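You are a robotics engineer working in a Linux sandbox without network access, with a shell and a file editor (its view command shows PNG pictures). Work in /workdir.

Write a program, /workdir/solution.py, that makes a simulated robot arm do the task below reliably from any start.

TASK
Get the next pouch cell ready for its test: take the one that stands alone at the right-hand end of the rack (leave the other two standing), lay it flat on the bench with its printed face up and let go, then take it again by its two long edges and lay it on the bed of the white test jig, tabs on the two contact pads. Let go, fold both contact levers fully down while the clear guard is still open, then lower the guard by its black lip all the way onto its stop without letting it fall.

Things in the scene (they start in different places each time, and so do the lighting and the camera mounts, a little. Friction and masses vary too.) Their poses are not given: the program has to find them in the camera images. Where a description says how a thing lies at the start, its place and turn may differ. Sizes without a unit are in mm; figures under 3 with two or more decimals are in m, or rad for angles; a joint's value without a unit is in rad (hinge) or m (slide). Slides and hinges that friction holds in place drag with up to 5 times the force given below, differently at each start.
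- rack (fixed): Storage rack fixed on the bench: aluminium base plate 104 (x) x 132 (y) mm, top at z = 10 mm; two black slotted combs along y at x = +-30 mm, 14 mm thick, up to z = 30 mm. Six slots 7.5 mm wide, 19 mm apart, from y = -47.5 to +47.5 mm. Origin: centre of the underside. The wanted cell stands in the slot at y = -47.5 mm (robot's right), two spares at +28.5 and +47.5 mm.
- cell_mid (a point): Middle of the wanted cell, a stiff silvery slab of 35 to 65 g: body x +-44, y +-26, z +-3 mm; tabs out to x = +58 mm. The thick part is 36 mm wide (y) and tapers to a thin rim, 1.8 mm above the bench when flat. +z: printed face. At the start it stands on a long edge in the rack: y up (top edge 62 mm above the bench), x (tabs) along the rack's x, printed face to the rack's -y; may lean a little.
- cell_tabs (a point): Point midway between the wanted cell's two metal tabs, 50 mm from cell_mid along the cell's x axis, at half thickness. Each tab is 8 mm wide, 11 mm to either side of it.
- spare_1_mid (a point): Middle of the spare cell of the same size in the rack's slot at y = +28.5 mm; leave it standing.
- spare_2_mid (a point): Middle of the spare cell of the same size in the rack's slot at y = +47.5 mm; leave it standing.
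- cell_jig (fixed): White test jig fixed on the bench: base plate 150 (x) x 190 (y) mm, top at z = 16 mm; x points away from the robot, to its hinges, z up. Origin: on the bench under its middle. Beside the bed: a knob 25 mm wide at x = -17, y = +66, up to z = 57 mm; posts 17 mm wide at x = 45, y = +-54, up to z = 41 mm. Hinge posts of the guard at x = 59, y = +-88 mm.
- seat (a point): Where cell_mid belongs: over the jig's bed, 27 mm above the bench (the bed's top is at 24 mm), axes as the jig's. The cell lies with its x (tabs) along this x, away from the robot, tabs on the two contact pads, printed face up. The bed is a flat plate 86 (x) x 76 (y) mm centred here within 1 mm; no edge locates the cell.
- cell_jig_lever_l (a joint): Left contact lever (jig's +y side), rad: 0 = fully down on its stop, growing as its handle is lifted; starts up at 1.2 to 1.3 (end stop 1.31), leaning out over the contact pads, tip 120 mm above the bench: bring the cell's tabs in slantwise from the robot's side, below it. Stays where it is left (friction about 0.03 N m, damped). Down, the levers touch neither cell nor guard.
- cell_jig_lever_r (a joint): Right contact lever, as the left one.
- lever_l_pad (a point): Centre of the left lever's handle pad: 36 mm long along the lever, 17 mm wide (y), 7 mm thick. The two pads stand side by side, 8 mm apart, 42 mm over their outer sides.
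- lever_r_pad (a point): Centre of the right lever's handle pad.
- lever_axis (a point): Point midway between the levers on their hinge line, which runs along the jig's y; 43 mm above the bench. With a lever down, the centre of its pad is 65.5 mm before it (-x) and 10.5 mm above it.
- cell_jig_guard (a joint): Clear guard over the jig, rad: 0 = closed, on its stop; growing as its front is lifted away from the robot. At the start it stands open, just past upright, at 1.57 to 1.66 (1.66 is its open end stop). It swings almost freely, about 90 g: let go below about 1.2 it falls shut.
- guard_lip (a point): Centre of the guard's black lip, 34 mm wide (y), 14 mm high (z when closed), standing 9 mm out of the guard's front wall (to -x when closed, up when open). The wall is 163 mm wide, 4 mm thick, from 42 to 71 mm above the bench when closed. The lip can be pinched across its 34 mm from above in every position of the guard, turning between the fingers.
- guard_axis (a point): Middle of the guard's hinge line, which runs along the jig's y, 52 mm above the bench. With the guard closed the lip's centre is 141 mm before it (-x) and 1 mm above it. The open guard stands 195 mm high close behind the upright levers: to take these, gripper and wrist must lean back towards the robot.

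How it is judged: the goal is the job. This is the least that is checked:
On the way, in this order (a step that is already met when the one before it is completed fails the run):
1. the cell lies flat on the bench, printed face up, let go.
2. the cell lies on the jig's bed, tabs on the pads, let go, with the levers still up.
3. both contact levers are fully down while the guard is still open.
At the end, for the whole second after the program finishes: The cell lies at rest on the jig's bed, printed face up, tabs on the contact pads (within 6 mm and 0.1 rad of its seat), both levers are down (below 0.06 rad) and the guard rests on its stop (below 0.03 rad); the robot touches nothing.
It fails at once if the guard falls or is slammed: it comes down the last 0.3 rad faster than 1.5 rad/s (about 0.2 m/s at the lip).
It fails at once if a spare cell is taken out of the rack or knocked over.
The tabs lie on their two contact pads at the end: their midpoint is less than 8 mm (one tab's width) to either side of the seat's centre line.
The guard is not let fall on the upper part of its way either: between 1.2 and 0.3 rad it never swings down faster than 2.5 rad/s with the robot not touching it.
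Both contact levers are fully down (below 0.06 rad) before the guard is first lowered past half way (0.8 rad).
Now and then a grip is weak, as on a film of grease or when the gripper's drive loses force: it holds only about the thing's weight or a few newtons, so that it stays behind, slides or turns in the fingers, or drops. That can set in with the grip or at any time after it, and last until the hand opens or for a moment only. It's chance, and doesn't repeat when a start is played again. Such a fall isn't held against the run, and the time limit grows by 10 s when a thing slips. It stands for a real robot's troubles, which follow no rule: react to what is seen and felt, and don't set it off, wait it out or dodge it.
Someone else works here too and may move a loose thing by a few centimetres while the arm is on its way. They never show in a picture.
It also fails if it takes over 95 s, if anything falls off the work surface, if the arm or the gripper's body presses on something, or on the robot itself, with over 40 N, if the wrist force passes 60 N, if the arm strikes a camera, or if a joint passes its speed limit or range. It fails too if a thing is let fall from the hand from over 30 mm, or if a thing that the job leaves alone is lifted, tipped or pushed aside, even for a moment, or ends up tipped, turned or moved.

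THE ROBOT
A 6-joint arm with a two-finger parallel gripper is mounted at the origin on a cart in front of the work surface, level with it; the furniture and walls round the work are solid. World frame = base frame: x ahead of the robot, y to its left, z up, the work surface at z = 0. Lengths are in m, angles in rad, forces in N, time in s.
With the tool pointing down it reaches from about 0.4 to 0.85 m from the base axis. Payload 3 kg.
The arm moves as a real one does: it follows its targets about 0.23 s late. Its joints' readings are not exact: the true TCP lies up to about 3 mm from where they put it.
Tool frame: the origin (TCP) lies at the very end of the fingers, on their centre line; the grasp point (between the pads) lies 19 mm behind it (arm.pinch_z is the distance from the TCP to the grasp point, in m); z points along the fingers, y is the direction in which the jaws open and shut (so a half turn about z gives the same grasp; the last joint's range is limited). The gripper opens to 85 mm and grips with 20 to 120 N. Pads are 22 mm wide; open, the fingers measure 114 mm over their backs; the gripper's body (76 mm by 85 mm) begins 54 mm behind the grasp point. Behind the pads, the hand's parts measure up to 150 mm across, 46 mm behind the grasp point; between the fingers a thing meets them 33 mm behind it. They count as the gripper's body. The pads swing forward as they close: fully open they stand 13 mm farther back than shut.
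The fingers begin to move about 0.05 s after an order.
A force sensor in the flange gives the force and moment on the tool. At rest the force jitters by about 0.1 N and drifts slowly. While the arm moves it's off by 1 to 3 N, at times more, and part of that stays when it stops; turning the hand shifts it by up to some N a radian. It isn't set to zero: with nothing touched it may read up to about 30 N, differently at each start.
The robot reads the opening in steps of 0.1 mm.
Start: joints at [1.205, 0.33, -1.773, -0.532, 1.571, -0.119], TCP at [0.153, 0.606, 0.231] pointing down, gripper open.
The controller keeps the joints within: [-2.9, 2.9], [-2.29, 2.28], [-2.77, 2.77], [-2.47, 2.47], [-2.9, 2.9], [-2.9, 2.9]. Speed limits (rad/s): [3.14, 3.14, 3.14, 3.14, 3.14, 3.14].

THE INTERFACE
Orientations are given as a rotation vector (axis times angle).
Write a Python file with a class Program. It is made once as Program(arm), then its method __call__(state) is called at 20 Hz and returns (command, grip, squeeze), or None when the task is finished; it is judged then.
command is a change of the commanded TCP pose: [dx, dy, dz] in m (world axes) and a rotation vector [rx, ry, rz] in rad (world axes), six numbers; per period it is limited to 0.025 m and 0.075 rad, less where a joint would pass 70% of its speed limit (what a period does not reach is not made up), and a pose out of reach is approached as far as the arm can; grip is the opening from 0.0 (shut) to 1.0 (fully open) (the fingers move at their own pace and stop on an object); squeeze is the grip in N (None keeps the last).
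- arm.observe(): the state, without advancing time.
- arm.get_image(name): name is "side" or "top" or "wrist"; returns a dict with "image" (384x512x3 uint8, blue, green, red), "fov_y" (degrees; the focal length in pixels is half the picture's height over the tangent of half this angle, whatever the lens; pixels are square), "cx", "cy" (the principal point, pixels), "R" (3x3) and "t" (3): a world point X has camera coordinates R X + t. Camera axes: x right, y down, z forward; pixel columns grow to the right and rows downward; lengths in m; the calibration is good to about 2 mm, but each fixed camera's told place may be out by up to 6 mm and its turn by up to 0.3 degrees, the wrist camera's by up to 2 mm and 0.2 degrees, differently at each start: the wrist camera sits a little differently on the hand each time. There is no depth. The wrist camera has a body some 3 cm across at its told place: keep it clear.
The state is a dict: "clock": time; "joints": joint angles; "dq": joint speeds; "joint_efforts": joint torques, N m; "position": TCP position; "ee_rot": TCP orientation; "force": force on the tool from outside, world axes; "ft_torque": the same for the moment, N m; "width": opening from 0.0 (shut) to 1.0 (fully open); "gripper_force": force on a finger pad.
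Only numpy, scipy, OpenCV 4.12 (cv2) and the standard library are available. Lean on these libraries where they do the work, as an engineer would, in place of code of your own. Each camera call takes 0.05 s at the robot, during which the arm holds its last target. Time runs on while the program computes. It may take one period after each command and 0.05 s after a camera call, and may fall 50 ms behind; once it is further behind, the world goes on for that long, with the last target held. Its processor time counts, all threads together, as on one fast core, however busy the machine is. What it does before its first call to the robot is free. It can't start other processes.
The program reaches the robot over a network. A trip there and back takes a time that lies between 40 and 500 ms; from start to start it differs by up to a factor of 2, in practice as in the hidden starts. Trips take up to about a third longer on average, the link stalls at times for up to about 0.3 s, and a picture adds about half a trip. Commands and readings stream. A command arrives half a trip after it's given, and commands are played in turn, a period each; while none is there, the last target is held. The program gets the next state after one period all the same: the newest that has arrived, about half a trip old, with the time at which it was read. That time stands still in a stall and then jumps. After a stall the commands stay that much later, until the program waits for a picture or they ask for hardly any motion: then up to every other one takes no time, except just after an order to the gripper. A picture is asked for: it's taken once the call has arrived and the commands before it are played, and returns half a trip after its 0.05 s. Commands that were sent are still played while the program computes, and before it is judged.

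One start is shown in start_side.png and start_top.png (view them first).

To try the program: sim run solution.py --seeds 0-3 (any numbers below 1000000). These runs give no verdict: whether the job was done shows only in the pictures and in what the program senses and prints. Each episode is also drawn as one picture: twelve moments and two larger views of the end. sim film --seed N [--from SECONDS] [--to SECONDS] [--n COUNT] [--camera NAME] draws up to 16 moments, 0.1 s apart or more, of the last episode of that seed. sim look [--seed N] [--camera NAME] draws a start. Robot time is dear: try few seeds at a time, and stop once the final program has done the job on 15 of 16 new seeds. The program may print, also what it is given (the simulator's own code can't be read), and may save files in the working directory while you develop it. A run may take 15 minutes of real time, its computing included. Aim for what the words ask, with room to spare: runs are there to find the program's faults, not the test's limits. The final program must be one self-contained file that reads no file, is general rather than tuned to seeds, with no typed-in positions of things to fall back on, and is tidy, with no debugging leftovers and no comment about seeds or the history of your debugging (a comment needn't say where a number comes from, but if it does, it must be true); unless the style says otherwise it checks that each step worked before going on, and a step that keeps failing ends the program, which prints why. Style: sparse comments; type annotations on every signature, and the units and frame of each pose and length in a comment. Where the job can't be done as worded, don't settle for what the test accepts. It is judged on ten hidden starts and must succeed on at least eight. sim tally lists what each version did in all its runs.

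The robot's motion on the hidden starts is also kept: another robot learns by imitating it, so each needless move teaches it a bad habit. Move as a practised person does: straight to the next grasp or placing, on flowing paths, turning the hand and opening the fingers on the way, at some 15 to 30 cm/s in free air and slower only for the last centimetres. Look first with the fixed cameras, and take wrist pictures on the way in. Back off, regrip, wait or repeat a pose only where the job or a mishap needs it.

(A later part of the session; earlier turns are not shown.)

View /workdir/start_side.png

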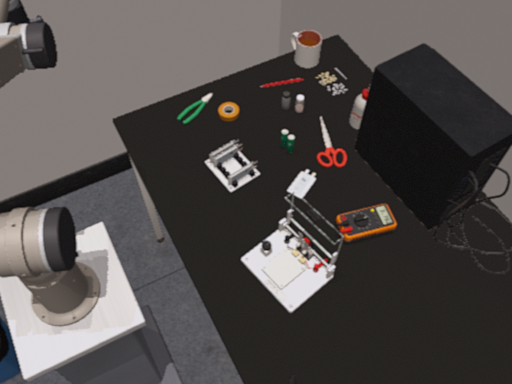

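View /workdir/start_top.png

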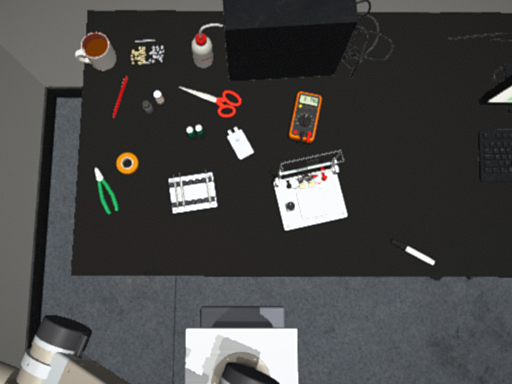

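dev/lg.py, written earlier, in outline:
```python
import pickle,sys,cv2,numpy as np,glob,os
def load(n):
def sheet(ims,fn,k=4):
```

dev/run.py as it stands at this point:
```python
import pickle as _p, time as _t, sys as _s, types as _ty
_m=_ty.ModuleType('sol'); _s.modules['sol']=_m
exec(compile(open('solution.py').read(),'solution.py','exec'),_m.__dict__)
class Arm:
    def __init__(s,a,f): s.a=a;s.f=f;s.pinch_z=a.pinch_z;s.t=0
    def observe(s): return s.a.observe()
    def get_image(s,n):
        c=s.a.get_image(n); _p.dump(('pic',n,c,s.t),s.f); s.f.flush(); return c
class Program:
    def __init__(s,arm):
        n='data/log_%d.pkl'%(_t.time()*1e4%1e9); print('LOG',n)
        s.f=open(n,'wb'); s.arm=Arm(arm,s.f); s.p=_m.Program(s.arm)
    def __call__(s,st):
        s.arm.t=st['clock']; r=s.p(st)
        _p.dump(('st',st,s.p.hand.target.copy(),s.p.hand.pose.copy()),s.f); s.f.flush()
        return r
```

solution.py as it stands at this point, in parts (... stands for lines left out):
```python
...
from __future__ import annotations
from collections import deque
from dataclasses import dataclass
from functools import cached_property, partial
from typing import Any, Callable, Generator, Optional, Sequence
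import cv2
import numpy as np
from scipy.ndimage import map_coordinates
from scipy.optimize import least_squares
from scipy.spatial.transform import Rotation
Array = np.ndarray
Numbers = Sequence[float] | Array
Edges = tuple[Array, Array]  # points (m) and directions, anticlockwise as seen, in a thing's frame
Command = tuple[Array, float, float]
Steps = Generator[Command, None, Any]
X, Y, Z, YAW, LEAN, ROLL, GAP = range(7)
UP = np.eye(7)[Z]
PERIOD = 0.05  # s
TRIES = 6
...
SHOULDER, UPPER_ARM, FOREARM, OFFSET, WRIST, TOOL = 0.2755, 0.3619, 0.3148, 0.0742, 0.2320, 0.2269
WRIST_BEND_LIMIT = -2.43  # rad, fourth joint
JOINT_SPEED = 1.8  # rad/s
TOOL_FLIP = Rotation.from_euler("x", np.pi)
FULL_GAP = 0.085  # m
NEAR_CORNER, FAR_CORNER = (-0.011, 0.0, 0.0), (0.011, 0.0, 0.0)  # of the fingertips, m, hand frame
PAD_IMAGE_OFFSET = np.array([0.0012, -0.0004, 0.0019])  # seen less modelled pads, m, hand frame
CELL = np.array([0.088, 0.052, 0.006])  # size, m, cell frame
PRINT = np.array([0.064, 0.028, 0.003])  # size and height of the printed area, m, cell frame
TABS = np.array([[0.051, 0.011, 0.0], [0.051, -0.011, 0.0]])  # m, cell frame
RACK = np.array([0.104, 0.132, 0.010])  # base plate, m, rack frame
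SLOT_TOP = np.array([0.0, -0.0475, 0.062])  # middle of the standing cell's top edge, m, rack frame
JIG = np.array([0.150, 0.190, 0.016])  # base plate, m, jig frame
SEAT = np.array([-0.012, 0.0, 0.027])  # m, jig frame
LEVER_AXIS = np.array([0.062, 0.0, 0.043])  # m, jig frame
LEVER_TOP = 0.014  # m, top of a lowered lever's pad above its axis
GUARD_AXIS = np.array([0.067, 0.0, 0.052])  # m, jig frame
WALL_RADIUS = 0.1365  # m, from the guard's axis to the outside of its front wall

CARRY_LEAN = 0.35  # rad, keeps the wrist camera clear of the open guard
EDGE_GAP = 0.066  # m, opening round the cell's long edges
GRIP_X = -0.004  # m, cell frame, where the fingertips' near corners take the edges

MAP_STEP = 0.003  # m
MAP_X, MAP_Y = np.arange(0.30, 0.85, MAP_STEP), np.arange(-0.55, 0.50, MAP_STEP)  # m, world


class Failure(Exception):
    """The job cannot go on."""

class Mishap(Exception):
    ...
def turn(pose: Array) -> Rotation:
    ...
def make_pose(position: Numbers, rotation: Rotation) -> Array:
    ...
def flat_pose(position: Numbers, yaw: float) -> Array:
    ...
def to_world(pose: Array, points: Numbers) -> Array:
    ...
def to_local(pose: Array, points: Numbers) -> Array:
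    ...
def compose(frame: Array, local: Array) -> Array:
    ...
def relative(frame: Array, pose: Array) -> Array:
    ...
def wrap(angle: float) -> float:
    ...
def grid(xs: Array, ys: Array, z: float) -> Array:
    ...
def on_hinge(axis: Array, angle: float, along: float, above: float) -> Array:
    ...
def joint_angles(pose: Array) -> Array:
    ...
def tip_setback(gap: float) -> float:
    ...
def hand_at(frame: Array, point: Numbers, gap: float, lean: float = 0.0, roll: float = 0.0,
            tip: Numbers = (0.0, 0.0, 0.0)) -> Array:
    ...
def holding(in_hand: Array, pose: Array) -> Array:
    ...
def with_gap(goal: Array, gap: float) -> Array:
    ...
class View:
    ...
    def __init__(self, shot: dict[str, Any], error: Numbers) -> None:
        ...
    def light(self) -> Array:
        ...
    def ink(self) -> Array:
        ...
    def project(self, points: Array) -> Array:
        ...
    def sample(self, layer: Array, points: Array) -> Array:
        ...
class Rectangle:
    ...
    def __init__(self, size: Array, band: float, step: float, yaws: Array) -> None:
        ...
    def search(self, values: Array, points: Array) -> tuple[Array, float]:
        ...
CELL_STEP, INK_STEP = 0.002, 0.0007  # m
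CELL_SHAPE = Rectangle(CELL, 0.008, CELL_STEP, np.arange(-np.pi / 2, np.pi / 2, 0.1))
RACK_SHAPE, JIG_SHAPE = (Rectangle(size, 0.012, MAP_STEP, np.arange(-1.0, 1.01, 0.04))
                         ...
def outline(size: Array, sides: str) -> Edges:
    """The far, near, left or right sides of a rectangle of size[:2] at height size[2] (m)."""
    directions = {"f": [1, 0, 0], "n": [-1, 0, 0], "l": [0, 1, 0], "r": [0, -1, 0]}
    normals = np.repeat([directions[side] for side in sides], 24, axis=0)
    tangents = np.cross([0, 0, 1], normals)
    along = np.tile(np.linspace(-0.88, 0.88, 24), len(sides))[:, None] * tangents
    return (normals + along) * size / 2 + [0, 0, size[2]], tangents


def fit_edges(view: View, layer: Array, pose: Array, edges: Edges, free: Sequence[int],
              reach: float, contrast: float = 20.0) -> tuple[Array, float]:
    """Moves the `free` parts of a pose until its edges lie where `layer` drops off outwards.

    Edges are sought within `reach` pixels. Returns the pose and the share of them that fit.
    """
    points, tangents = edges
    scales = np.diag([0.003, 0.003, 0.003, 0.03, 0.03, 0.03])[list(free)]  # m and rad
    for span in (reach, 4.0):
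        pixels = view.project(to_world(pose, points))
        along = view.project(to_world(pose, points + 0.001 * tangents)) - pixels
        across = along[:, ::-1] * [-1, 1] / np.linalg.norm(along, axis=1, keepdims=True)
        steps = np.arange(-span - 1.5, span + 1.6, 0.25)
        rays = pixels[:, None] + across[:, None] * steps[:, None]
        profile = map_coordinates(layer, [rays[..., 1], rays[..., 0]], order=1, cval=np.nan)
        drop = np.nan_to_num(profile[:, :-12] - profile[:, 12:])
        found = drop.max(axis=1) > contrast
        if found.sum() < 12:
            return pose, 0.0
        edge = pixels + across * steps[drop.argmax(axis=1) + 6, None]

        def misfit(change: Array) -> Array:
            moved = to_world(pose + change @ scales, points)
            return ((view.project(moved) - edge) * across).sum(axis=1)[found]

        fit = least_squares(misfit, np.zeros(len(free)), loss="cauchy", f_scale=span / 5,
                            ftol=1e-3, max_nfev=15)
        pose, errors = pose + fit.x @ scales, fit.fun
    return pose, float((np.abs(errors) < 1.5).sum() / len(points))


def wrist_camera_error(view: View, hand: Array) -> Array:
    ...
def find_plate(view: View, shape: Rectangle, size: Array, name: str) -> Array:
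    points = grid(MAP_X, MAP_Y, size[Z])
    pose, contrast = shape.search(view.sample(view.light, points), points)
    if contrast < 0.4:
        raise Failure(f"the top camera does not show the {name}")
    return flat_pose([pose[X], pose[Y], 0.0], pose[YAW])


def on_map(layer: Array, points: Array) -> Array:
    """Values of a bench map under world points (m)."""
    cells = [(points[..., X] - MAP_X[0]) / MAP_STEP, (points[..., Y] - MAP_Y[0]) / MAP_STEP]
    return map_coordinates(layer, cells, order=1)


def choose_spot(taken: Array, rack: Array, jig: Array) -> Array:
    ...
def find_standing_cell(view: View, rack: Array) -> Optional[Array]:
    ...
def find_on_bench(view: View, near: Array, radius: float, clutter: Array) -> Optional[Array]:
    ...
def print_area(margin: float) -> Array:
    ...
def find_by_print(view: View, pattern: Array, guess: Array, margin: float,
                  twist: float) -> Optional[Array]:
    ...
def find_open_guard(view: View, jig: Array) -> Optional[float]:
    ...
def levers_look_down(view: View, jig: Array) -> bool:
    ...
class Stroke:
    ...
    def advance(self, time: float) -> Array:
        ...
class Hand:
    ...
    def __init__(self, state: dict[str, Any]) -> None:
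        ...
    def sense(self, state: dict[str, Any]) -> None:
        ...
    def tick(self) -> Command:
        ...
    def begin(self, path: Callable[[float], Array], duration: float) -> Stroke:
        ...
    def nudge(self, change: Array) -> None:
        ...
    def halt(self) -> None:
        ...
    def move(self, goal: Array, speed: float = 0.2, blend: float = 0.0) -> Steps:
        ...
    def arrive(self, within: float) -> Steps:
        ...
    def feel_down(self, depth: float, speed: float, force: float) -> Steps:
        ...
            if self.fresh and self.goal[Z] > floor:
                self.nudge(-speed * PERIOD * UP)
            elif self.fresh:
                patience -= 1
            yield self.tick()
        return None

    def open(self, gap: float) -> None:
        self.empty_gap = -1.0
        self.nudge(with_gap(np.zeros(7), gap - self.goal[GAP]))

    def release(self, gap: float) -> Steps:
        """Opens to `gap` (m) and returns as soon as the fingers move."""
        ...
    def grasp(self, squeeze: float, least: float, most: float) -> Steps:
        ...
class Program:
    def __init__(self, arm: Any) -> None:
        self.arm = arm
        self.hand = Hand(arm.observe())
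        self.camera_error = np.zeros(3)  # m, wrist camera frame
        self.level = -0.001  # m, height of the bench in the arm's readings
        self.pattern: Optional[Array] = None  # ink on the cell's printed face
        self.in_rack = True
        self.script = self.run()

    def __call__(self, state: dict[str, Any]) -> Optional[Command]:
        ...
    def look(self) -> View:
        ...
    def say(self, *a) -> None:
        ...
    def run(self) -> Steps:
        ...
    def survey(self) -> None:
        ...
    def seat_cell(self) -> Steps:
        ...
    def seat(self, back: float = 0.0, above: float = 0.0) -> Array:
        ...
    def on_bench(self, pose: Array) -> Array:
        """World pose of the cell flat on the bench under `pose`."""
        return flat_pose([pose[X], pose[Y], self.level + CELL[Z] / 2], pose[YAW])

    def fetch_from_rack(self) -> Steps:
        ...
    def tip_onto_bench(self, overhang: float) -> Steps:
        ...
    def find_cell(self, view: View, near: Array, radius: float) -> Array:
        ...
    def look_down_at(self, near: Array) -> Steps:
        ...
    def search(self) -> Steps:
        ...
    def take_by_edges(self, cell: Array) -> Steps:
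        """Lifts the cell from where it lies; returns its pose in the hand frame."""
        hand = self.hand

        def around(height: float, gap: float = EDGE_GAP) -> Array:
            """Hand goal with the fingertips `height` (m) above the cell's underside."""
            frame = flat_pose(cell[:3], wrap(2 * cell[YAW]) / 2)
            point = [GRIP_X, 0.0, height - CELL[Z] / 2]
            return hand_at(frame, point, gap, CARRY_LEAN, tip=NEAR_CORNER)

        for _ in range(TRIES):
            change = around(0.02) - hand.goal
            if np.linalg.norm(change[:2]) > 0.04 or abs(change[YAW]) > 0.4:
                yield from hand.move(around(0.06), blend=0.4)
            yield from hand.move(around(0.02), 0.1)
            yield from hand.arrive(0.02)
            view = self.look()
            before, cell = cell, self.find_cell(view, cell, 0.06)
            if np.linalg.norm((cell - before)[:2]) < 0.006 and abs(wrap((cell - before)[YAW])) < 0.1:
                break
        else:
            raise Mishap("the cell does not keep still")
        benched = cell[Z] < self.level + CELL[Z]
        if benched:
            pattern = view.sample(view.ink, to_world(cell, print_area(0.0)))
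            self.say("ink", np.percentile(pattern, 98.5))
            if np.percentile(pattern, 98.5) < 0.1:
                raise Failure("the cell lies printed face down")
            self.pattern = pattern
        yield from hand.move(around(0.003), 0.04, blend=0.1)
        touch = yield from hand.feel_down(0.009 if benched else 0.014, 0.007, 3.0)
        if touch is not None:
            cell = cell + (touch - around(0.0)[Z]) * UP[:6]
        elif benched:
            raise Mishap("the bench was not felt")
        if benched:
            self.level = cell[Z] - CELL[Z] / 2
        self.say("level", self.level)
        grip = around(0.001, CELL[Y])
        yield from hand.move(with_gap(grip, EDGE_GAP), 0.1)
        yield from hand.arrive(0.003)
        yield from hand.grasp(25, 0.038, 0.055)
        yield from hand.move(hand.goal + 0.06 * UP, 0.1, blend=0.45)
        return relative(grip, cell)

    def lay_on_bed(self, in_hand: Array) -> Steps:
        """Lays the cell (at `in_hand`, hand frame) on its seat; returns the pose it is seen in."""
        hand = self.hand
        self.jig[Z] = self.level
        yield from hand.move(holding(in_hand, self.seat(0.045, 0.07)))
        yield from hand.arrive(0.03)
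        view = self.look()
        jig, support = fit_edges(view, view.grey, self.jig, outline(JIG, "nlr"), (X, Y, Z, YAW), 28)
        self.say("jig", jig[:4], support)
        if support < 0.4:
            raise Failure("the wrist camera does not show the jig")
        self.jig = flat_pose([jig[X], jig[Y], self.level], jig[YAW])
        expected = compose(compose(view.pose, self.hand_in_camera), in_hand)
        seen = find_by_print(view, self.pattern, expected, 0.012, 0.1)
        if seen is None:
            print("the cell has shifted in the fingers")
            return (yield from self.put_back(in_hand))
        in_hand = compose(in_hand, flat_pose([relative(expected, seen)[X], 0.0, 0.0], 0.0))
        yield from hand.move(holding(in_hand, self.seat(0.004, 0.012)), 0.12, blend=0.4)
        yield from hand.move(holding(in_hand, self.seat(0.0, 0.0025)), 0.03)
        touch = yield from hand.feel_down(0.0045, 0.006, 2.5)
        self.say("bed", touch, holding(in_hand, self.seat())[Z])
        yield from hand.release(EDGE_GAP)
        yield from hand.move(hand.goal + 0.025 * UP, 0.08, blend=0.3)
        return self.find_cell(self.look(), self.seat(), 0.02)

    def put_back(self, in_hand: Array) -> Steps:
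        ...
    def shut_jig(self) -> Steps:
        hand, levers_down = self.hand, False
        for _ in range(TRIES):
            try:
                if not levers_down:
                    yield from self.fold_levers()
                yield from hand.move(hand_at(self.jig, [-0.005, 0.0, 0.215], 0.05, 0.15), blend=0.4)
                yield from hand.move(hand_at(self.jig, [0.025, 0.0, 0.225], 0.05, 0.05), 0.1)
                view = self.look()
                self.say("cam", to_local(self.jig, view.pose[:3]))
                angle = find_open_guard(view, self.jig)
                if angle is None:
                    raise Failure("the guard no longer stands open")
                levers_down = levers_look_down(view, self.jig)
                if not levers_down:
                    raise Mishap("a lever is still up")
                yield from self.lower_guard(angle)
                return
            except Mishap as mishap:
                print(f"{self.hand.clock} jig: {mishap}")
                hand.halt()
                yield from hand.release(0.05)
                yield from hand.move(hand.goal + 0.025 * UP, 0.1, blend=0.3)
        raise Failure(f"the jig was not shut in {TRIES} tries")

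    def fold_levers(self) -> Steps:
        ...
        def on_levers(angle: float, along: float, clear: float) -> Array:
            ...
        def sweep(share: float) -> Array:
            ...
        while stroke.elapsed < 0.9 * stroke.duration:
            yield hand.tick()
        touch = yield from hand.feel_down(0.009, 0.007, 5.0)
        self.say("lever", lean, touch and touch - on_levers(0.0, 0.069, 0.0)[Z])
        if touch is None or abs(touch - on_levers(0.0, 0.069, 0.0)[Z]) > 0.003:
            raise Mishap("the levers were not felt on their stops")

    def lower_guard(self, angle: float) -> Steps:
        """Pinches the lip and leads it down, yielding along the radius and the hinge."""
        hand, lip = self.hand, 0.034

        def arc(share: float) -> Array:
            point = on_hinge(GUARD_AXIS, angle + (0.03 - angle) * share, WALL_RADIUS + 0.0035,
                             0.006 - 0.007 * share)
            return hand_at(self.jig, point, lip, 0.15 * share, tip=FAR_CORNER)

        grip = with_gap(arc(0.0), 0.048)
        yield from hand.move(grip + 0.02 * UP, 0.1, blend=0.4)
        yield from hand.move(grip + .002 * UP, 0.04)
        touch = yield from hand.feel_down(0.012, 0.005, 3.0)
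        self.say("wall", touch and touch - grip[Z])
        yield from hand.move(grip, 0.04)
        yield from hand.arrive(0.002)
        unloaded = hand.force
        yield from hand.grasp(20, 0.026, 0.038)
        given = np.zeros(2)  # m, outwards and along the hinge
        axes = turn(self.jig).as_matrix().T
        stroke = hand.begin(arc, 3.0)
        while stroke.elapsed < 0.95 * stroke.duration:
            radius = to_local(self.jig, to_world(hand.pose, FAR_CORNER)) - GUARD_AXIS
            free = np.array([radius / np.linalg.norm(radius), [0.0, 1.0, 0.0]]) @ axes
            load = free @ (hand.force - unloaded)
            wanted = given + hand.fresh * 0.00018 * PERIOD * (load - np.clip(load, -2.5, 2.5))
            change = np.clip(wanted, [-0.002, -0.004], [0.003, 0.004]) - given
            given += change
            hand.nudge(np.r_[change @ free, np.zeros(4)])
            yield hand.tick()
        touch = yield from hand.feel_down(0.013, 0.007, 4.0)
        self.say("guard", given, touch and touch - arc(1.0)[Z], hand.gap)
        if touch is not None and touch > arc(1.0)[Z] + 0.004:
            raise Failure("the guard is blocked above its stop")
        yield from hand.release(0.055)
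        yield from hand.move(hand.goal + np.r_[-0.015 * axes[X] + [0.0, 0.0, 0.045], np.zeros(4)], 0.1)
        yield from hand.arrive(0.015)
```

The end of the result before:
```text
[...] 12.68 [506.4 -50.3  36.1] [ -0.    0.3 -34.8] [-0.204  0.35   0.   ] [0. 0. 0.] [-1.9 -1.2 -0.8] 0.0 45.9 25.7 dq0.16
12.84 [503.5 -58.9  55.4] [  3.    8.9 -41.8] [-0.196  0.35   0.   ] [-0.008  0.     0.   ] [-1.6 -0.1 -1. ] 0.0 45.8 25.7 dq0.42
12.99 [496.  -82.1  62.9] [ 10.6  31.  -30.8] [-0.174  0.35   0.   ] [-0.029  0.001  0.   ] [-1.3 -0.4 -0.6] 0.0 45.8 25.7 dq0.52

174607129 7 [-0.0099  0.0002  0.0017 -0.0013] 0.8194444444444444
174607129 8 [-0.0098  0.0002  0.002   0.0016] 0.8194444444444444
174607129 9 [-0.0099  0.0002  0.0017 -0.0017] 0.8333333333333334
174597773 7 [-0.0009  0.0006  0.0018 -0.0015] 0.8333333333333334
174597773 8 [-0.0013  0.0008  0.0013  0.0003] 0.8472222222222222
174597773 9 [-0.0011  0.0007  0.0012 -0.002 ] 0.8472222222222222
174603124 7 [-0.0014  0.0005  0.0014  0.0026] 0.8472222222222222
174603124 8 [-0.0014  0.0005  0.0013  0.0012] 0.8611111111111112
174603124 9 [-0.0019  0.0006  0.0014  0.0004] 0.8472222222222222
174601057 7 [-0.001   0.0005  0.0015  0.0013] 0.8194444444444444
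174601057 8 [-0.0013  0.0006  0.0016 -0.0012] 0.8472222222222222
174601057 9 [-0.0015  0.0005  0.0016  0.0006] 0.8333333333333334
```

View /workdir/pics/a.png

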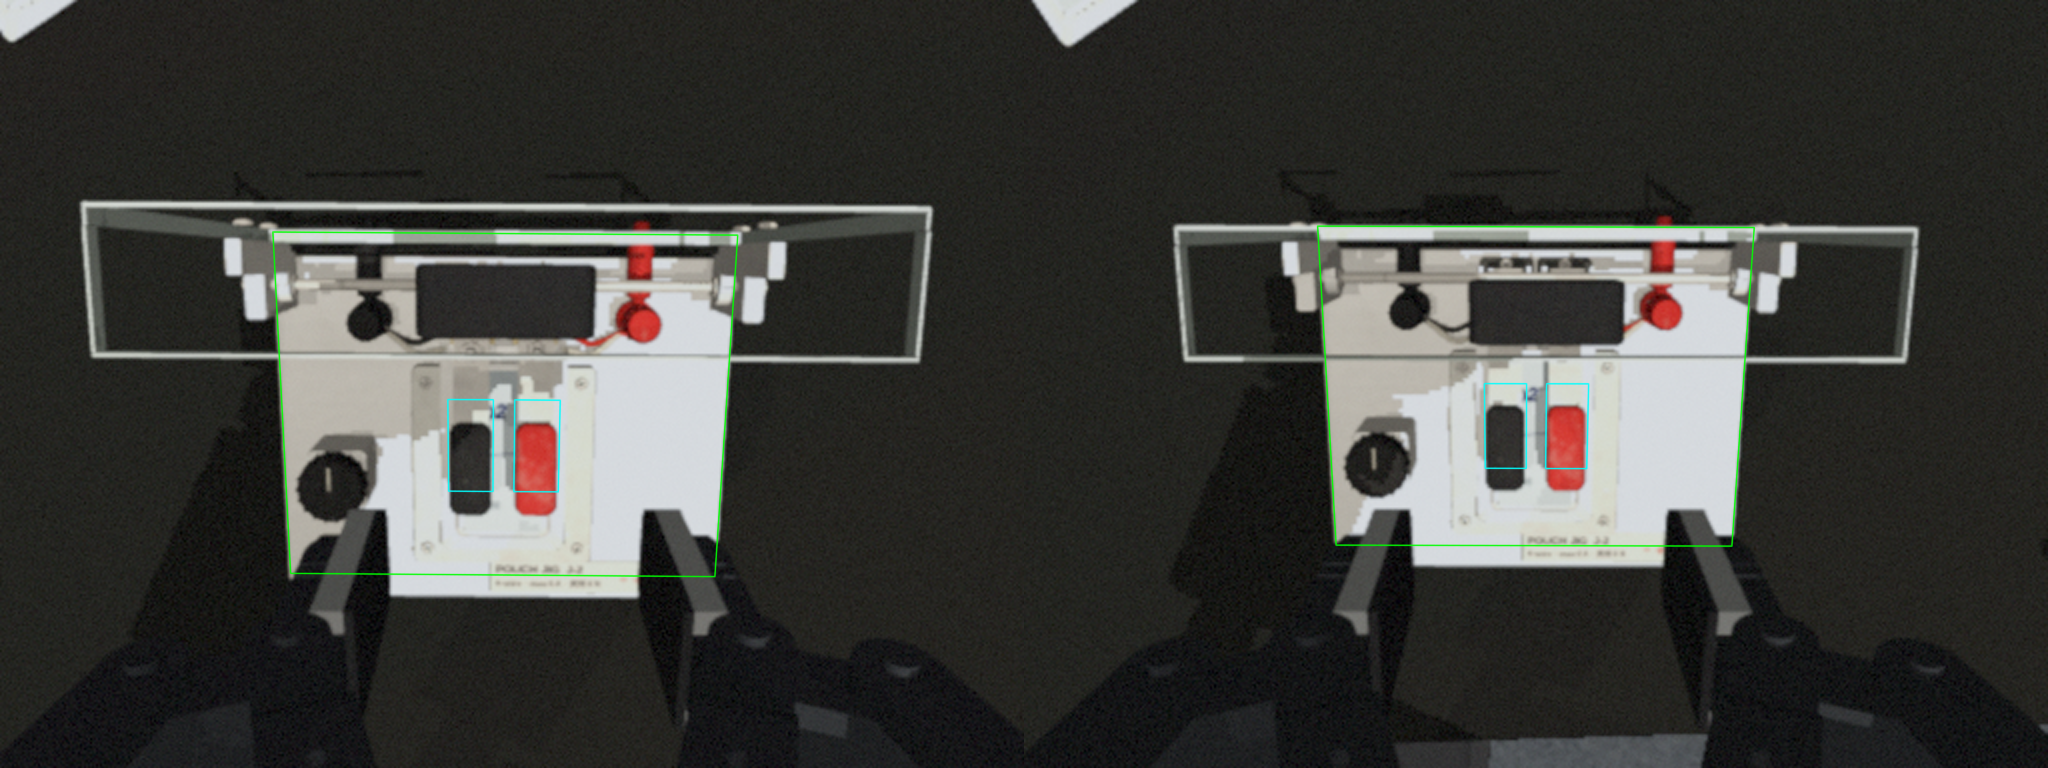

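```bash
cd /workdir; cat > dev/tj.py <<'E'
import sys; sys.path.insert(0,'dev')
from lg import *
from solution import *
S,P=load(sys.argv[1])
for a in sys.argv[2:]:
    lo,hi,k=map(float,a.split(','))
    for i,(st,T,Q) in enumerate(S):
        if lo<=st['clock']<=hi and i%k==0: print('%.2f'%st['clock'],((st['joints']-joint_angles(T))*1000).round(1),st['joint_efforts'].round(1),(st['force']-S[0][0]['force']).round(1),((Q[:3]-T[:3])*1000).round(1))
    print()
E
python3 dev/tj.py 174597773 27.9,30.4,2 11.2,12.4,2 3.9,4.6,2;python3 dev/tj.py 165880197 21.4,21.8,2 26.5,29,3
```

```text
27.95 [ 0.2 -5.8  2.6  7.2  0.6  0.2] [ 15.5  -9.2   5.4 -13.4  -1.5   1.3] [-1.5 -0.8  0.5] [0.2 0.2 3.1]
28.04 [ 0.2 -5.9  2.5  7.3  0.6  0.1] [ 15.5  -9.2   5.4 -13.3  -1.5   1.3] [-1. -1. -0.] [0.1 0.2 3.1]
28.15 [ 0.2 -5.9  2.3  7.1  0.6  0.2] [ 15.5  -9.2   5.4 -13.4  -1.5   1.3] [-0.8 -0.6  0.4] [0.1 0.2 3. ]
28.25 [ 0.2 -5.9  2.3  7.1  0.6  0.1] [ 15.5  -9.1   5.2 -13.3  -1.5   1.3] [-1.4 -1.3  1.6] [0.1 0.2 3. ]
28.35 [ 0.3  1.5 -2.5 -6.2  0.7  0.2] [ 15.4  -6.3   3.5 -12.4  -1.5   1.3] [-1.6  0.8  6.3] [ 0.4  0.1 -0.7]
28.45 [  0.6   4.3  -4.3 -11.9   0.7   0.2] [ 15.4  -4.5   2.2 -11.7  -1.5   1.3] [-1.6  1.9  9.4] [ 0.7  0.1 -1.9]
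28.55 [  0.6   6.   -5.4 -15.7   0.9   0.2] [ 15.4  -2.5   1.2 -11.2  -1.5   1.3] [-1.7  4.9 14. ] [ 0.9  0.  -2.6]
28.64 [  0.6   6.2  -5.6 -16.5   0.9   0.2] [ 15.4 -11.3   3.8  -8.8  -1.5   1.3] [-1.3  5.9 14.3] [ 1.  -0.  -2.6]
28.74 [  0.6   6.2  -5.6 -16.5   0.9   0.2] [ 15.4 -27.8   9.5  -2.4  -1.5   1.3] [-1.3  6.1 14.5] [ 1.  -0.  -2.6]
28.85 [  0.6   6.2  -5.6 -16.5   0.9   0.2] [ 15.4 -42.6  15.2   4.4  -1.6   1.3] [-1.3  6.  14.4] [ 1.  -0.  -2.6]
28.95 [  0.6   6.2  -5.5 -15.4   0.8   0.2] [ 15.3 -50.3  18.5   6.4  -1.5   1.3] [-1.9  4.1 24.7] [ 0.8  0.1 -2.8]
29.05 [  0.6   6.1  -5.4 -14.9   0.8   0.1] [ 15.4 -53.6  20.    7.7  -1.5   1.3] [-1.9  3.  29.6] [ 0.8  0.1 -2.9]
29.14 [  0.6   5.8  -5.4 -14.2   0.7   0.1] [ 15.4 -50.6  20.7   6.9  -1.5   1.3] [-2.   0.6 25.7] [ 0.6  0.2 -2.8]
29.24 [  0.6   5.5  -5.4 -13.6   0.6   0.2] [ 15.4 -51.3  21.    7.1  -1.5   1.3] [-2.2 -1.1 24.8] [ 0.5  0.2 -2.8]
29.35 [  0.6   5.5  -5.4 -13.5   0.6   0.2] [ 15.4 -51.4  21.1   7.1  -1.5   1.3] [-2.  -1.3 24.5] [ 0.5  0.2 -2.8]
29.44 [  0.6   5.5  -5.4 -13.4   0.6   0.2] [ 15.4 -51.4  21.2   7.1  -1.5   1.3] [-2.  -1.6 24.7] [ 0.5  0.2 -2.8]
29.55 [  0.6   5.5  -5.4 -13.4   0.6   0.2] [ 15.4 -51.4  21.2   7.1  -1.5   1.3] [-1.9 -1.6 24.4] [ 0.5  0.2 -2.8]
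29.64 [  0.6   5.4  -5.4 -13.4   0.6   0.2] [ 15.4 -51.5  21.2   7.1  -1.5   1.3] [-2.1 -1.6 24.4] [ 0.5  0.2 -2.8]
29.75 [  0.6   5.4  -5.4 -13.4   0.6   0.1] [ 15.4 -51.4  21.2   7.1  -1.5   1.3] [-2.  -1.7 24.3] [ 0.5  0.2 -2.8]
29.85 [  0.6   5.4  -5.4 -13.4   0.6   0.2] [ 15.4 -51.5  21.2   7.1  -1.5   1.3] [-2.  -1.4 24.4] [ 0.5  0.2 -2.8]
29.94 [  0.6   5.4  -5.4 -13.4   0.6   0.1] [ 15.4 -51.5  21.2   7.1  -1.5   1.3] [-2.2 -1.6 24.4] [ 0.5  0.2 -2.8]
30.05 [  0.6   5.4  -5.4 -13.4   0.6   0.1] [ 15.4 -51.5  21.2   7.1  -1.5   1.3] [-1.9 -1.8 24.7] [ 0.5  0.2 -2.8]
30.15 [  0.6   5.4  -5.4 -13.4   0.6   0.2] [ 15.3 -51.5  21.2   7.1  -1.5   1.3] [-2.  -1.6 24.3] [ 0.5  0.2 -2.8]
30.23 [  0.6   5.4  -5.3 -13.5   1.    0.1] [ 15.3 -51.4  21.2   7.1  -1.5   1.3] [-2.6  6.  35.6] [ 0.6  0.3 -2.7]
30.35 [  1.7   4.2  -5.4 -13.5   1.    0.1] [ 10.6 -43.   21.2   7.1  -1.5   1.3] [-2.6  9.4 38. ] [ 1.   0.8 -2. ]

11.29 [ 0.6 -9.3 -5.1  3.  -0.3  0.5] [-15.5  -9.8  12.3 -13.3   1.5  -1.1] [-1.7 -0.7  1. ] [0.1 0.2 2.9]
11.38 [ 0.6 -9.5 -5.2  3.1 -0.3  0.6] [-15.5  -9.8  12.3 -13.3   1.5  -1.1] [-2.  -1.5  0.4] [0.1 0.2 3. ]
11.49 [ 0.6  3.3  1.7 -3.7 -0.3  0.5] [-15.5  -7.7  12.6 -11.7   1.5  -1. ] [-6.1 -0.6  7.4] [ 0.3  0.2 -0.3]
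11.59 [ 0.7 11.1  7.1 -7.4 -0.4  0.6] [-15.5  -5.2  14.   -9.7   1.5  -1.1] [-12.8   1.4  16.9] [ 0.9  0.  -2.2]
11.68 [ 0.8 17.6 11.9 -9.7 -0.4  0.6] [-15.5 -19.1  10.7  -8.2   1.5  -1.1] [-15.4   1.6  18.9] [ 1.4 -0.1 -4. ]
11.79 [ 0.8 18.6 12.7 -9.9 -0.4  0.6] [-15.6 -58.2  -2.1  -5.2   1.6  -1.1] [-15.2   2.   19.2] [ 1.5 -0.1 -4.3]
11.88 [ 0.7 17.2 12.7 -9.7 -0.3  0.7] [-15.7 -69.8 -14.6  -2.8   1.6  -1.1] [-1.8 -1.3 -0.2] [ 1.8 -0.2 -3.6]
11.99 [ 0.8 11.8  9.9 -9.7 -0.3  0.7] [-15.9 -69.  -17.5   3.1   1.6  -1.1] [-1.7 -0.8  0.4] [ 2.1 -0.2 -1.4]
12.09 [ 0.8  6.6  5.4 -6.6 -0.3  0.7] [-16.1 -68.4 -17.2   1.9   1.6  -1.1] [-1.6 -1.1 -0.8] [ 1.3 -0.  -0.4]
12.19 [ 0.8  3.3  2.8 -4.5 -0.3  0.6] [-16.2 -68.2 -17.2   2.1   1.6  -1.1] [-1.5 -0.7 -0.6] [0.9 0.1 0.1]
12.28 [ 0.8  1.2  1.5 -4.  -0.3  0.7] [-16.4 -65.  -17.4   3.2   1.6  -1.1] [-3.  -1.2  4.6] [0.8 0.1 0.8]
12.38 [ 0.8  4.9  3.1 -6.2 -0.3  0.7] [-16.5 -66.7 -17.9   4.6   1.6  -1.1] [-1.  -0.6  2.2] [ 0.8  0.1 -0.1]

3.90 [ -6.7 -16.5   6.4  16.3   0.    0.8] [ 16.   -6.2  -5.6 -13.3  -1.2   1.3] [-1.8 -0.8  0.5] [ 4.8 -2.1  6. ]
3.99 [-4.4 -8.6  4.   7.9 -0.   0.8] [ 15.6  -5.6  -5.8 -13.3  -1.3   1.3] [-1.3 -0.7  0.1] [ 3.1 -1.4  3.4]
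4.09 [-2.2 -4.6  2.3  3.7  0.   0.8] [ 15.5  -5.2  -6.  -13.3  -1.5   1.3] [-0.9 -1.1  0.8] [ 1.9 -0.6  2. ]
4.18 [-0.9 -3.   1.4  2.1  0.   0.8] [ 15.4  -5.   -6.1 -13.3  -1.6   1.3] [-2.3 -1.1  1. ] [ 1.2 -0.1  1.4]
4.30 [ 0.1 -2.2  0.8  1.2  0.   0.8] [ 15.4  -4.9  -6.1 -13.3  -1.8   1.3] [-1.2 -1.1  0.6] [0.6 0.2 1. ]
4.40 [ 0.6  1.6  0.8 -2.9 -0.7  0.9] [ 15.4  -2.5  -7.4 -12.8  -1.6   1.3] [-0.4 -0.5  2. ] [0.6 0.3 0.1]
4.48 [  0.7  26.7   0.8 -28.   -0.9   0.8] [ 15.6  -1.6  -8.3 -12.8  -1.5   1.3] [-0.3 -0.7  2.4] [ 0.6  0.3 -6.1]
4.59 [  0.8  65.5  -0.1 -67.8  -1.    0.9] [ 15.6 -14.   -9.4 -10.5  -1.5   1.3] [-0.3 -0.7  2.4] [  0.6   0.3 -15.7]

21.48 [ 12.7   2.6   2.   -6.1 -31.1   8.1] [ 15.5 -11.7   5.9 -13.3  -1.6   1.3] [-4.4  0.8  0.5] [1.4 0.4 0.8]
21.76 [ 12.7   2.9  -0.1  -6.8 -31.1   8.2] [ 15.5 -11.5   5.7 -13.3  -1.6   1.3] [-3.8  0.6  0.9] [ 0.8  0.7 -0.2]

26.54 [  32.9  197.    33.8 -169.1  -34.8   29.2] [-15.7 -75.2  -9.5   4.    1.6  -1.4] [-4.2 -0.1 -1.7] [ 11.2   1.6 -42. ]
26.69 [  25.5  110.5   14.7 -102.   -33.9   22. ] [-15.6 -62.8  -7.8   2.9   1.6  -1.3] [-5.1  0.5  0.5] [  6.    1.1 -22.8]
26.80 [ 21.4  60.7   5.2 -62.1 -33.4  17.9] [-15.6 -55.8  -6.8   2.    1.6  -1.3] [-4.6 -0.2  0.4] [  3.    1.1 -12. ]
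26.98 [ 18.4  25.   -1.1 -34.1 -32.5  14.7] [-15.5 -56.9  -6.1   1.9   1.6  -1.3] [-4.7  0.7 -0.8] [ 0.8  1.1 -4. ]
```

```bash
cd /workdir; cat > dev/ed.py <<'E'
s=open('/workdir/solution.py').read()
def cut(a,b,new):
    global s
    i=s.index(a);j=s.index(b,i);s=s[:i]+new+s[j:]
def rep(a,b):
    global s
    assert a in s,a
    s=s.replace(a,b)
def save(): open('/workdir/solution.py','w').write(s)
E
python3 - <<'E'
exec(open('dev/ed.py').read())
rep("for side in sides], 24, axis=0)","for side in sides], 32, axis=0)")
rep("np.linspace(-0.88, 0.88, 24)","np.linspace(-0.9, 0.9, 32)")
rep("found.sum() < 12","found.sum() < 6")
rep("def on_map(",'''def fit_jig(view: View, jig: Array, hidden: Sequence[tuple[int, int, int]], reach: float) -> Array:
    """The jig's pose from its base plate; `hidden` lists (top row, left, right column) to skip."""
    grey = view.grey.copy()
    for top, left, right in hidden:
        grey[top:, left:right] = np.nan
    jig, support = fit_edges(view, grey, jig, outline(JIG, "nlr"), (X, Y, Z, YAW), reach, 30.0)
    _, near_support = fit_edges(view, grey, jig, outline(JIG, "n"), (X,), 4.0, 30.0)
    print("   jig", jig[:4].round(4), round(support, 2), round(near_support, 2))
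    if support < 0.4 or near_support < 0.18:
        raise Mishap("the wrist camera does not show the jig's base plate")
    return jig


def on_map(''')
rep("MAP_STEP = 0.003",'''# Parts of the wrist picture (top row, left column, right column) that these things cover.
FINGER_PIXELS = ((250, 150, 205), (250, 305, 360), (325, 0, 512))
HELD_CELL_PIXELS = ((145, 180, 330),)

MAP_STEP = 0.003''')
cut('        jig, support = fit_edges(view, view.grey, self.jig',"        self.jig = flat_pose([jig[X]","        jig = fit_jig(view, self.jig, FINGER_PIXELS + HELD_CELL_PIXELS, 28.0)\n")
rep("self.jig = flat_pose([jig[X], jig[Y], self.level], jig[YAW])","self.jig = flat_pose([jig[X], jig[Y], self.level + CORNER_ROUNDING], jig[YAW])")
rep("        self.jig[Z] = self.level\n","")
rep("self.seat(0.045, 0.07)))\n        yield from hand.arrive(0.03)","self.seat(0.06, 0.075)))\n        yield from hand.arrive(0.025)")
rep("self.level + CORNER_ROUNDING","self.level")
rep('''        yield from hand.move(with_gap(grip, EDGE_GAP), 0.1)
        yield from hand.arrive(0.003)
''','''        yield from hand.ease_off(with_gap(grip, EDGE_GAP))
''')
rep("    def open(self",'''    def ease_off(self, goal: Array) -> Steps:
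        """Rises from a touch to a goal just above it, by way of a higher one if the arm sticks."""
        yield from self.move(goal)
        for _ in range(12):
            if self.pad_force < 0.3:
                break
            yield self.tick()
        else:
            yield from self.move(goal + 0.006 * UP)
            yield from self.move(goal)
        yield from self.arrive(0.003)

    def open(self''')
cut("                self.say(\"cam\"","                if angle is None",'''                jig = fit_jig(view, self.jig, FINGER_PIXELS, 10.0)
                angle = find_open_guard(view, jig)
''')
rep("levers_look_down(view, self.jig)","levers_look_down(view, jig)")
rep("self.lower_guard(angle)","self.lower_guard(jig, angle)")
cut("    def lower_guard","        unloaded = hand.force\n",'''    def lower_guard(self, jig_from_above: Array, angle: float) -> Steps:
        """Pinches the lip and leads it down, yielding along the radius and the hinge."""
        hand, lip = self.hand, 0.034

        def arc(share: float) -> Array:
            """The arm's error changes with height, so the jig's pose is blended on the way."""
            jig = jig_from_above + share * (self.jig - jig_from_above)
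            point = on_hinge(GUARD_AXIS, angle + (0.035 - angle) * share, WALL_RADIUS + 0.0025,
                             0.006 - 0.007 * share)
            lean = (np.pi / 2 - angle) * (1 - share) + 0.15 * share
            return hand_at(jig, point, lip, lean, tip=FAR_CORNER)

        grip = with_gap(arc(0.0), 0.048)
        yield from hand.move(grip + 0.02 * UP, 0.1, blend=0.4)
        yield from hand.move(grip, 0.04)
        yield from hand.arrive(0.002)
''')
save()
E
cat > dev/off7.py <<'E'
import sys,time; sys.path.insert(0,'dev')
from lg import *
from solution import *
for n,err,jig in (('174607129',[.0015,-.0021,.0005],[.477,-.187,0,-.04]),('174597773',[.0013,.0009,.0007],[.471,-.307,0,.04]),('174603124',[.0012,-.0005,-.0007],[.564,-.277,0,.08]),('174601057',[.0012,-.0013,.0014],[.549,-.274,0,.16])):
    S,P=load(n);jig=np.r_[jig,0,0]
    try: jig=fit_jig(View(P[5][1],err),jig,FINGER_PIXELS+HELD_CELL_PIXELS,28);fit_jig(View(P[7][1],err),jig,FINGER_PIXELS,10)
    except Mishap as m: print(m)
jig=flat_pose([.455,-.175,0],-.08)
print(joint_angles(hand_at(jig,SEAT+[-.064,0,.073],.052,.35,tip=NEAR_CORNER)),hand_at(jig,SEAT+[-.064,0,.073],.052,.35,tip=NEAR_CORNER)[LEAN],joint_angles(hand_at(jig,SEAT,.052,.35,tip=NEAR_CORNER)),joint_angles(hand_at(jig,[-.072,0,.05],.034,.15,tip=FAR_CORNER)))
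E
python3 dev/off7.py; sim run dev/run.py --seeds 5-7
```

```text
   jig [ 0.4801 -0.1896 -0.0017 -0.0371] 0.67 0.22
   jig [ 0.4791 -0.1893 -0.0001 -0.0393] 0.7 0.5
   jig [ 0.467  -0.3122 -0.0011  0.0141] 0.7 0.25
   jig [ 0.4662 -0.3116  0.0006  0.0109] 0.71 0.5
   jig [ 0.5638 -0.2748 -0.0014  0.0566] 0.69 0.25
   jig [ 0.5626 -0.2744  0.      0.0576] 0.69 0.5
   jig [ 0.5565 -0.2794 -0.0015  0.1852] 0.71 0.28
   jig [ 0.5556 -0.2791 -0.0001  0.1847] 0.72 0.5
[-0.693   0.7757 -2.7924 -2.2875  1.7694 -0.5839] 0.34999999999999987 [-0.6015  1.04   -2.5168 -2.2926  1.7425 -0.4949] [-0.653   0.761  -2.7377 -2.0542  1.6519 -0.5679]
seed 5: ran (28.57 s, 0.1 s of it while the program computed)
  peaks (forces smoothed over 0.04 s; joint_speed as a share of its limit): {'wrist_N': 45.42, 'joint_speed': 0.58}
  printed:
    LOG data/log_176986772.pkl
    cam [ 0.0015 -0.0021  0.0005] 1.0
    0.0 coarse [ 0.513  0.239  0.    -0.36 ] [ 0.477 -0.187  0.    -0.04 ] [ 0.54   0.013  0.    -0.5  ]
    3.08 rack [ 0.5164  0.2389  0.     -0.3909] 0.875 [-0.006  -0.0483  0.062 ] [ 0.0845 -0.0366  0.268 ] -0.0003
       gap 4.74 0.0049 30.3
    7.35 foot None 0.024
       bench [ 0.5388  0.0126  0.002  -0.5511] 0.86 0.92 0.002
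       bench [ 0.539   0.0124  0.002  -0.552 ] 0.89 0.92 0.0013
    9.95 ink 0.243
    11.47 level -0.0023
       gap 12.38 0.0458 24.9
       jig [ 0.48   -0.1895 -0.0018 -0.038 ] 0.7 0.25
       ink 0.94 [-0.0007 -0.      0.      0.     -0.      0.    ]
    15.57 bed 0.0249 0.0232
       ink 0.95 [ 0.  0.  0.  0. -0. -0.]
    16.02 seated [ 0.  0.  0.  0. -0. -0.]
    19.43 lever 0.675 0.0
       jig [ 4.791e-01 -1.893e-01 -2.000e-04 -3.740e-02] 0.72 0.5
       guard 1.6220000000000003 145.94355654716492 0.3603365272283554
       levers 49.099999999999994 87.1 202.0
       gap 22.16 0.0329 24.1
    26.37 guard [ 0.0027 -0.0022] -0.0035 0.0327
    done
seed 6: ran (29.59 s, 0.12 s of it while the program computed)
  peaks (forces smoothed over 0.04 s; joint_speed as a share of its limit): {'wrist_N': 38.49, 'joint_speed': 0.53}
  printed:
    LOG data/log_176988052.pkl
    cam [ 0.0017 -0.0001 -0.0012] 1.0
    0.0 coarse [ 0.399  0.284  0.    -0.12 ] [ 0.483 -0.277  0.     0.12 ] [ 0.5   -0.057  0.    -0.   ]
    2.58 rack [ 0.4002  0.2869  0.     -0.1228] 0.875 [-0.028  -0.0404  0.062 ] [ 0.0933 -0.0415  0.2671] 0.0017
       gap 4.24 0.0053 25.4
    7.33 foot None 0.024
       bench [ 0.5293 -0.0597  0.002   0.0066] 0.83 0.92 0.0016
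       bench [ 0.5296 -0.0601  0.002   0.0073] 0.86 0.92 0.0012
    9.81 ink 0.2427
    11.53 level -0.0027
       gap 12.47 0.0463 25.5
       jig [ 0.4829 -0.2766 -0.0014  0.1159] 0.71 0.28
       ink 0.95 [-0.0007  0.     -0.     -0.02   -0.      0.    ]
    16.04 bed 0.0248 0.0228
       ink 0.95 [ 0.0007 -0.0007  0.      0.     -0.     -0.    ]
    16.64 seated [ 0.0007 -0.0007  0.      0.     -0.     -0.    ]
    20.34 lever 0.7 0.0005
       jig [ 0.4823 -0.2764  0.0005  0.116 ] 0.77 0.47
       guard 1.6260000000000003 126.81007623672485 0.31516700237989426
       levers 47.0 90.3 213.0
       gap 23.14 0.0328 24.7
    27.3 guard [ 0.003  -0.0024] -0.0029 0.0328
    done
seed 7: ran (28.91 s, 0.13 s of it while the program computed)
  peaks (forces smoothed over 0.04 s; joint_speed as a share of its limit): {'wrist_N': 39.84, 'joint_speed': 0.54}
  printed:
    LOG data/log_176988774.pkl
    cam [ 0.0006 -0.0004 -0.0005] 1.0
    0.0 coarse [ 0.429  0.236  0.    -0.56 ] [ 0.576 -0.223  0.     0.32 ] [ 0.51  -0.013  0.    -0.1  ]
    2.81 rack [ 0.4289  0.2337  0.     -0.5471] 0.8958 [-0.031  -0.0533  0.062 ] [ 0.0887 -0.0389  0.2681] -0.0006
       gap 4.5 0.0052 25.1
    7.25 foot 0.026 0.026
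       bench [ 0.5343 -0.0191  0.002  -0.0772] 0.89 0.92 0.0013
       bench [ 0.5346 -0.0195  0.002  -0.0782] 0.9 0.91 0.0011
    9.78 ink 0.2453
    11.64 level -0.0029
       gap 12.65 0.0471 25.5
       jig [ 0.5742 -0.2269 -0.0016  0.3367] 0.71 0.28
       ink 0.86 [-0.0007  0.     -0.     -0.02   -0.     -0.    ]
    15.91 bed 0.0246 0.0226
       ink 0.87 [ 0.0007 -0.0007  0.      0.     -0.     -0.    ]
    16.37 seated [ 0.0007 -0.0007  0.      0.     -0.     -0.    ]
    19.77 lever 0.7 0.0011
       jig [ 5.730e-01 -2.271e-01 -1.000e-04  3.387e-01] 0.72 0.5
       guard 1.5980000000000003 145.15410041809082 0.4048446863889694
       levers 25.0 35.199999999999996 111.0
       gap 22.6 0.0329 25.0
    26.65 guard [ 0.003  -0.0021] -0.0028 0.0329
    done
seed 5 drawn, picture: /workdir/pics/film_22_5.png
seed 6 drawn, picture: /workdir/pics/film_22_6.png
seed 7 drawn, picture: /workdir/pics/film_22_7.png
3 run
```

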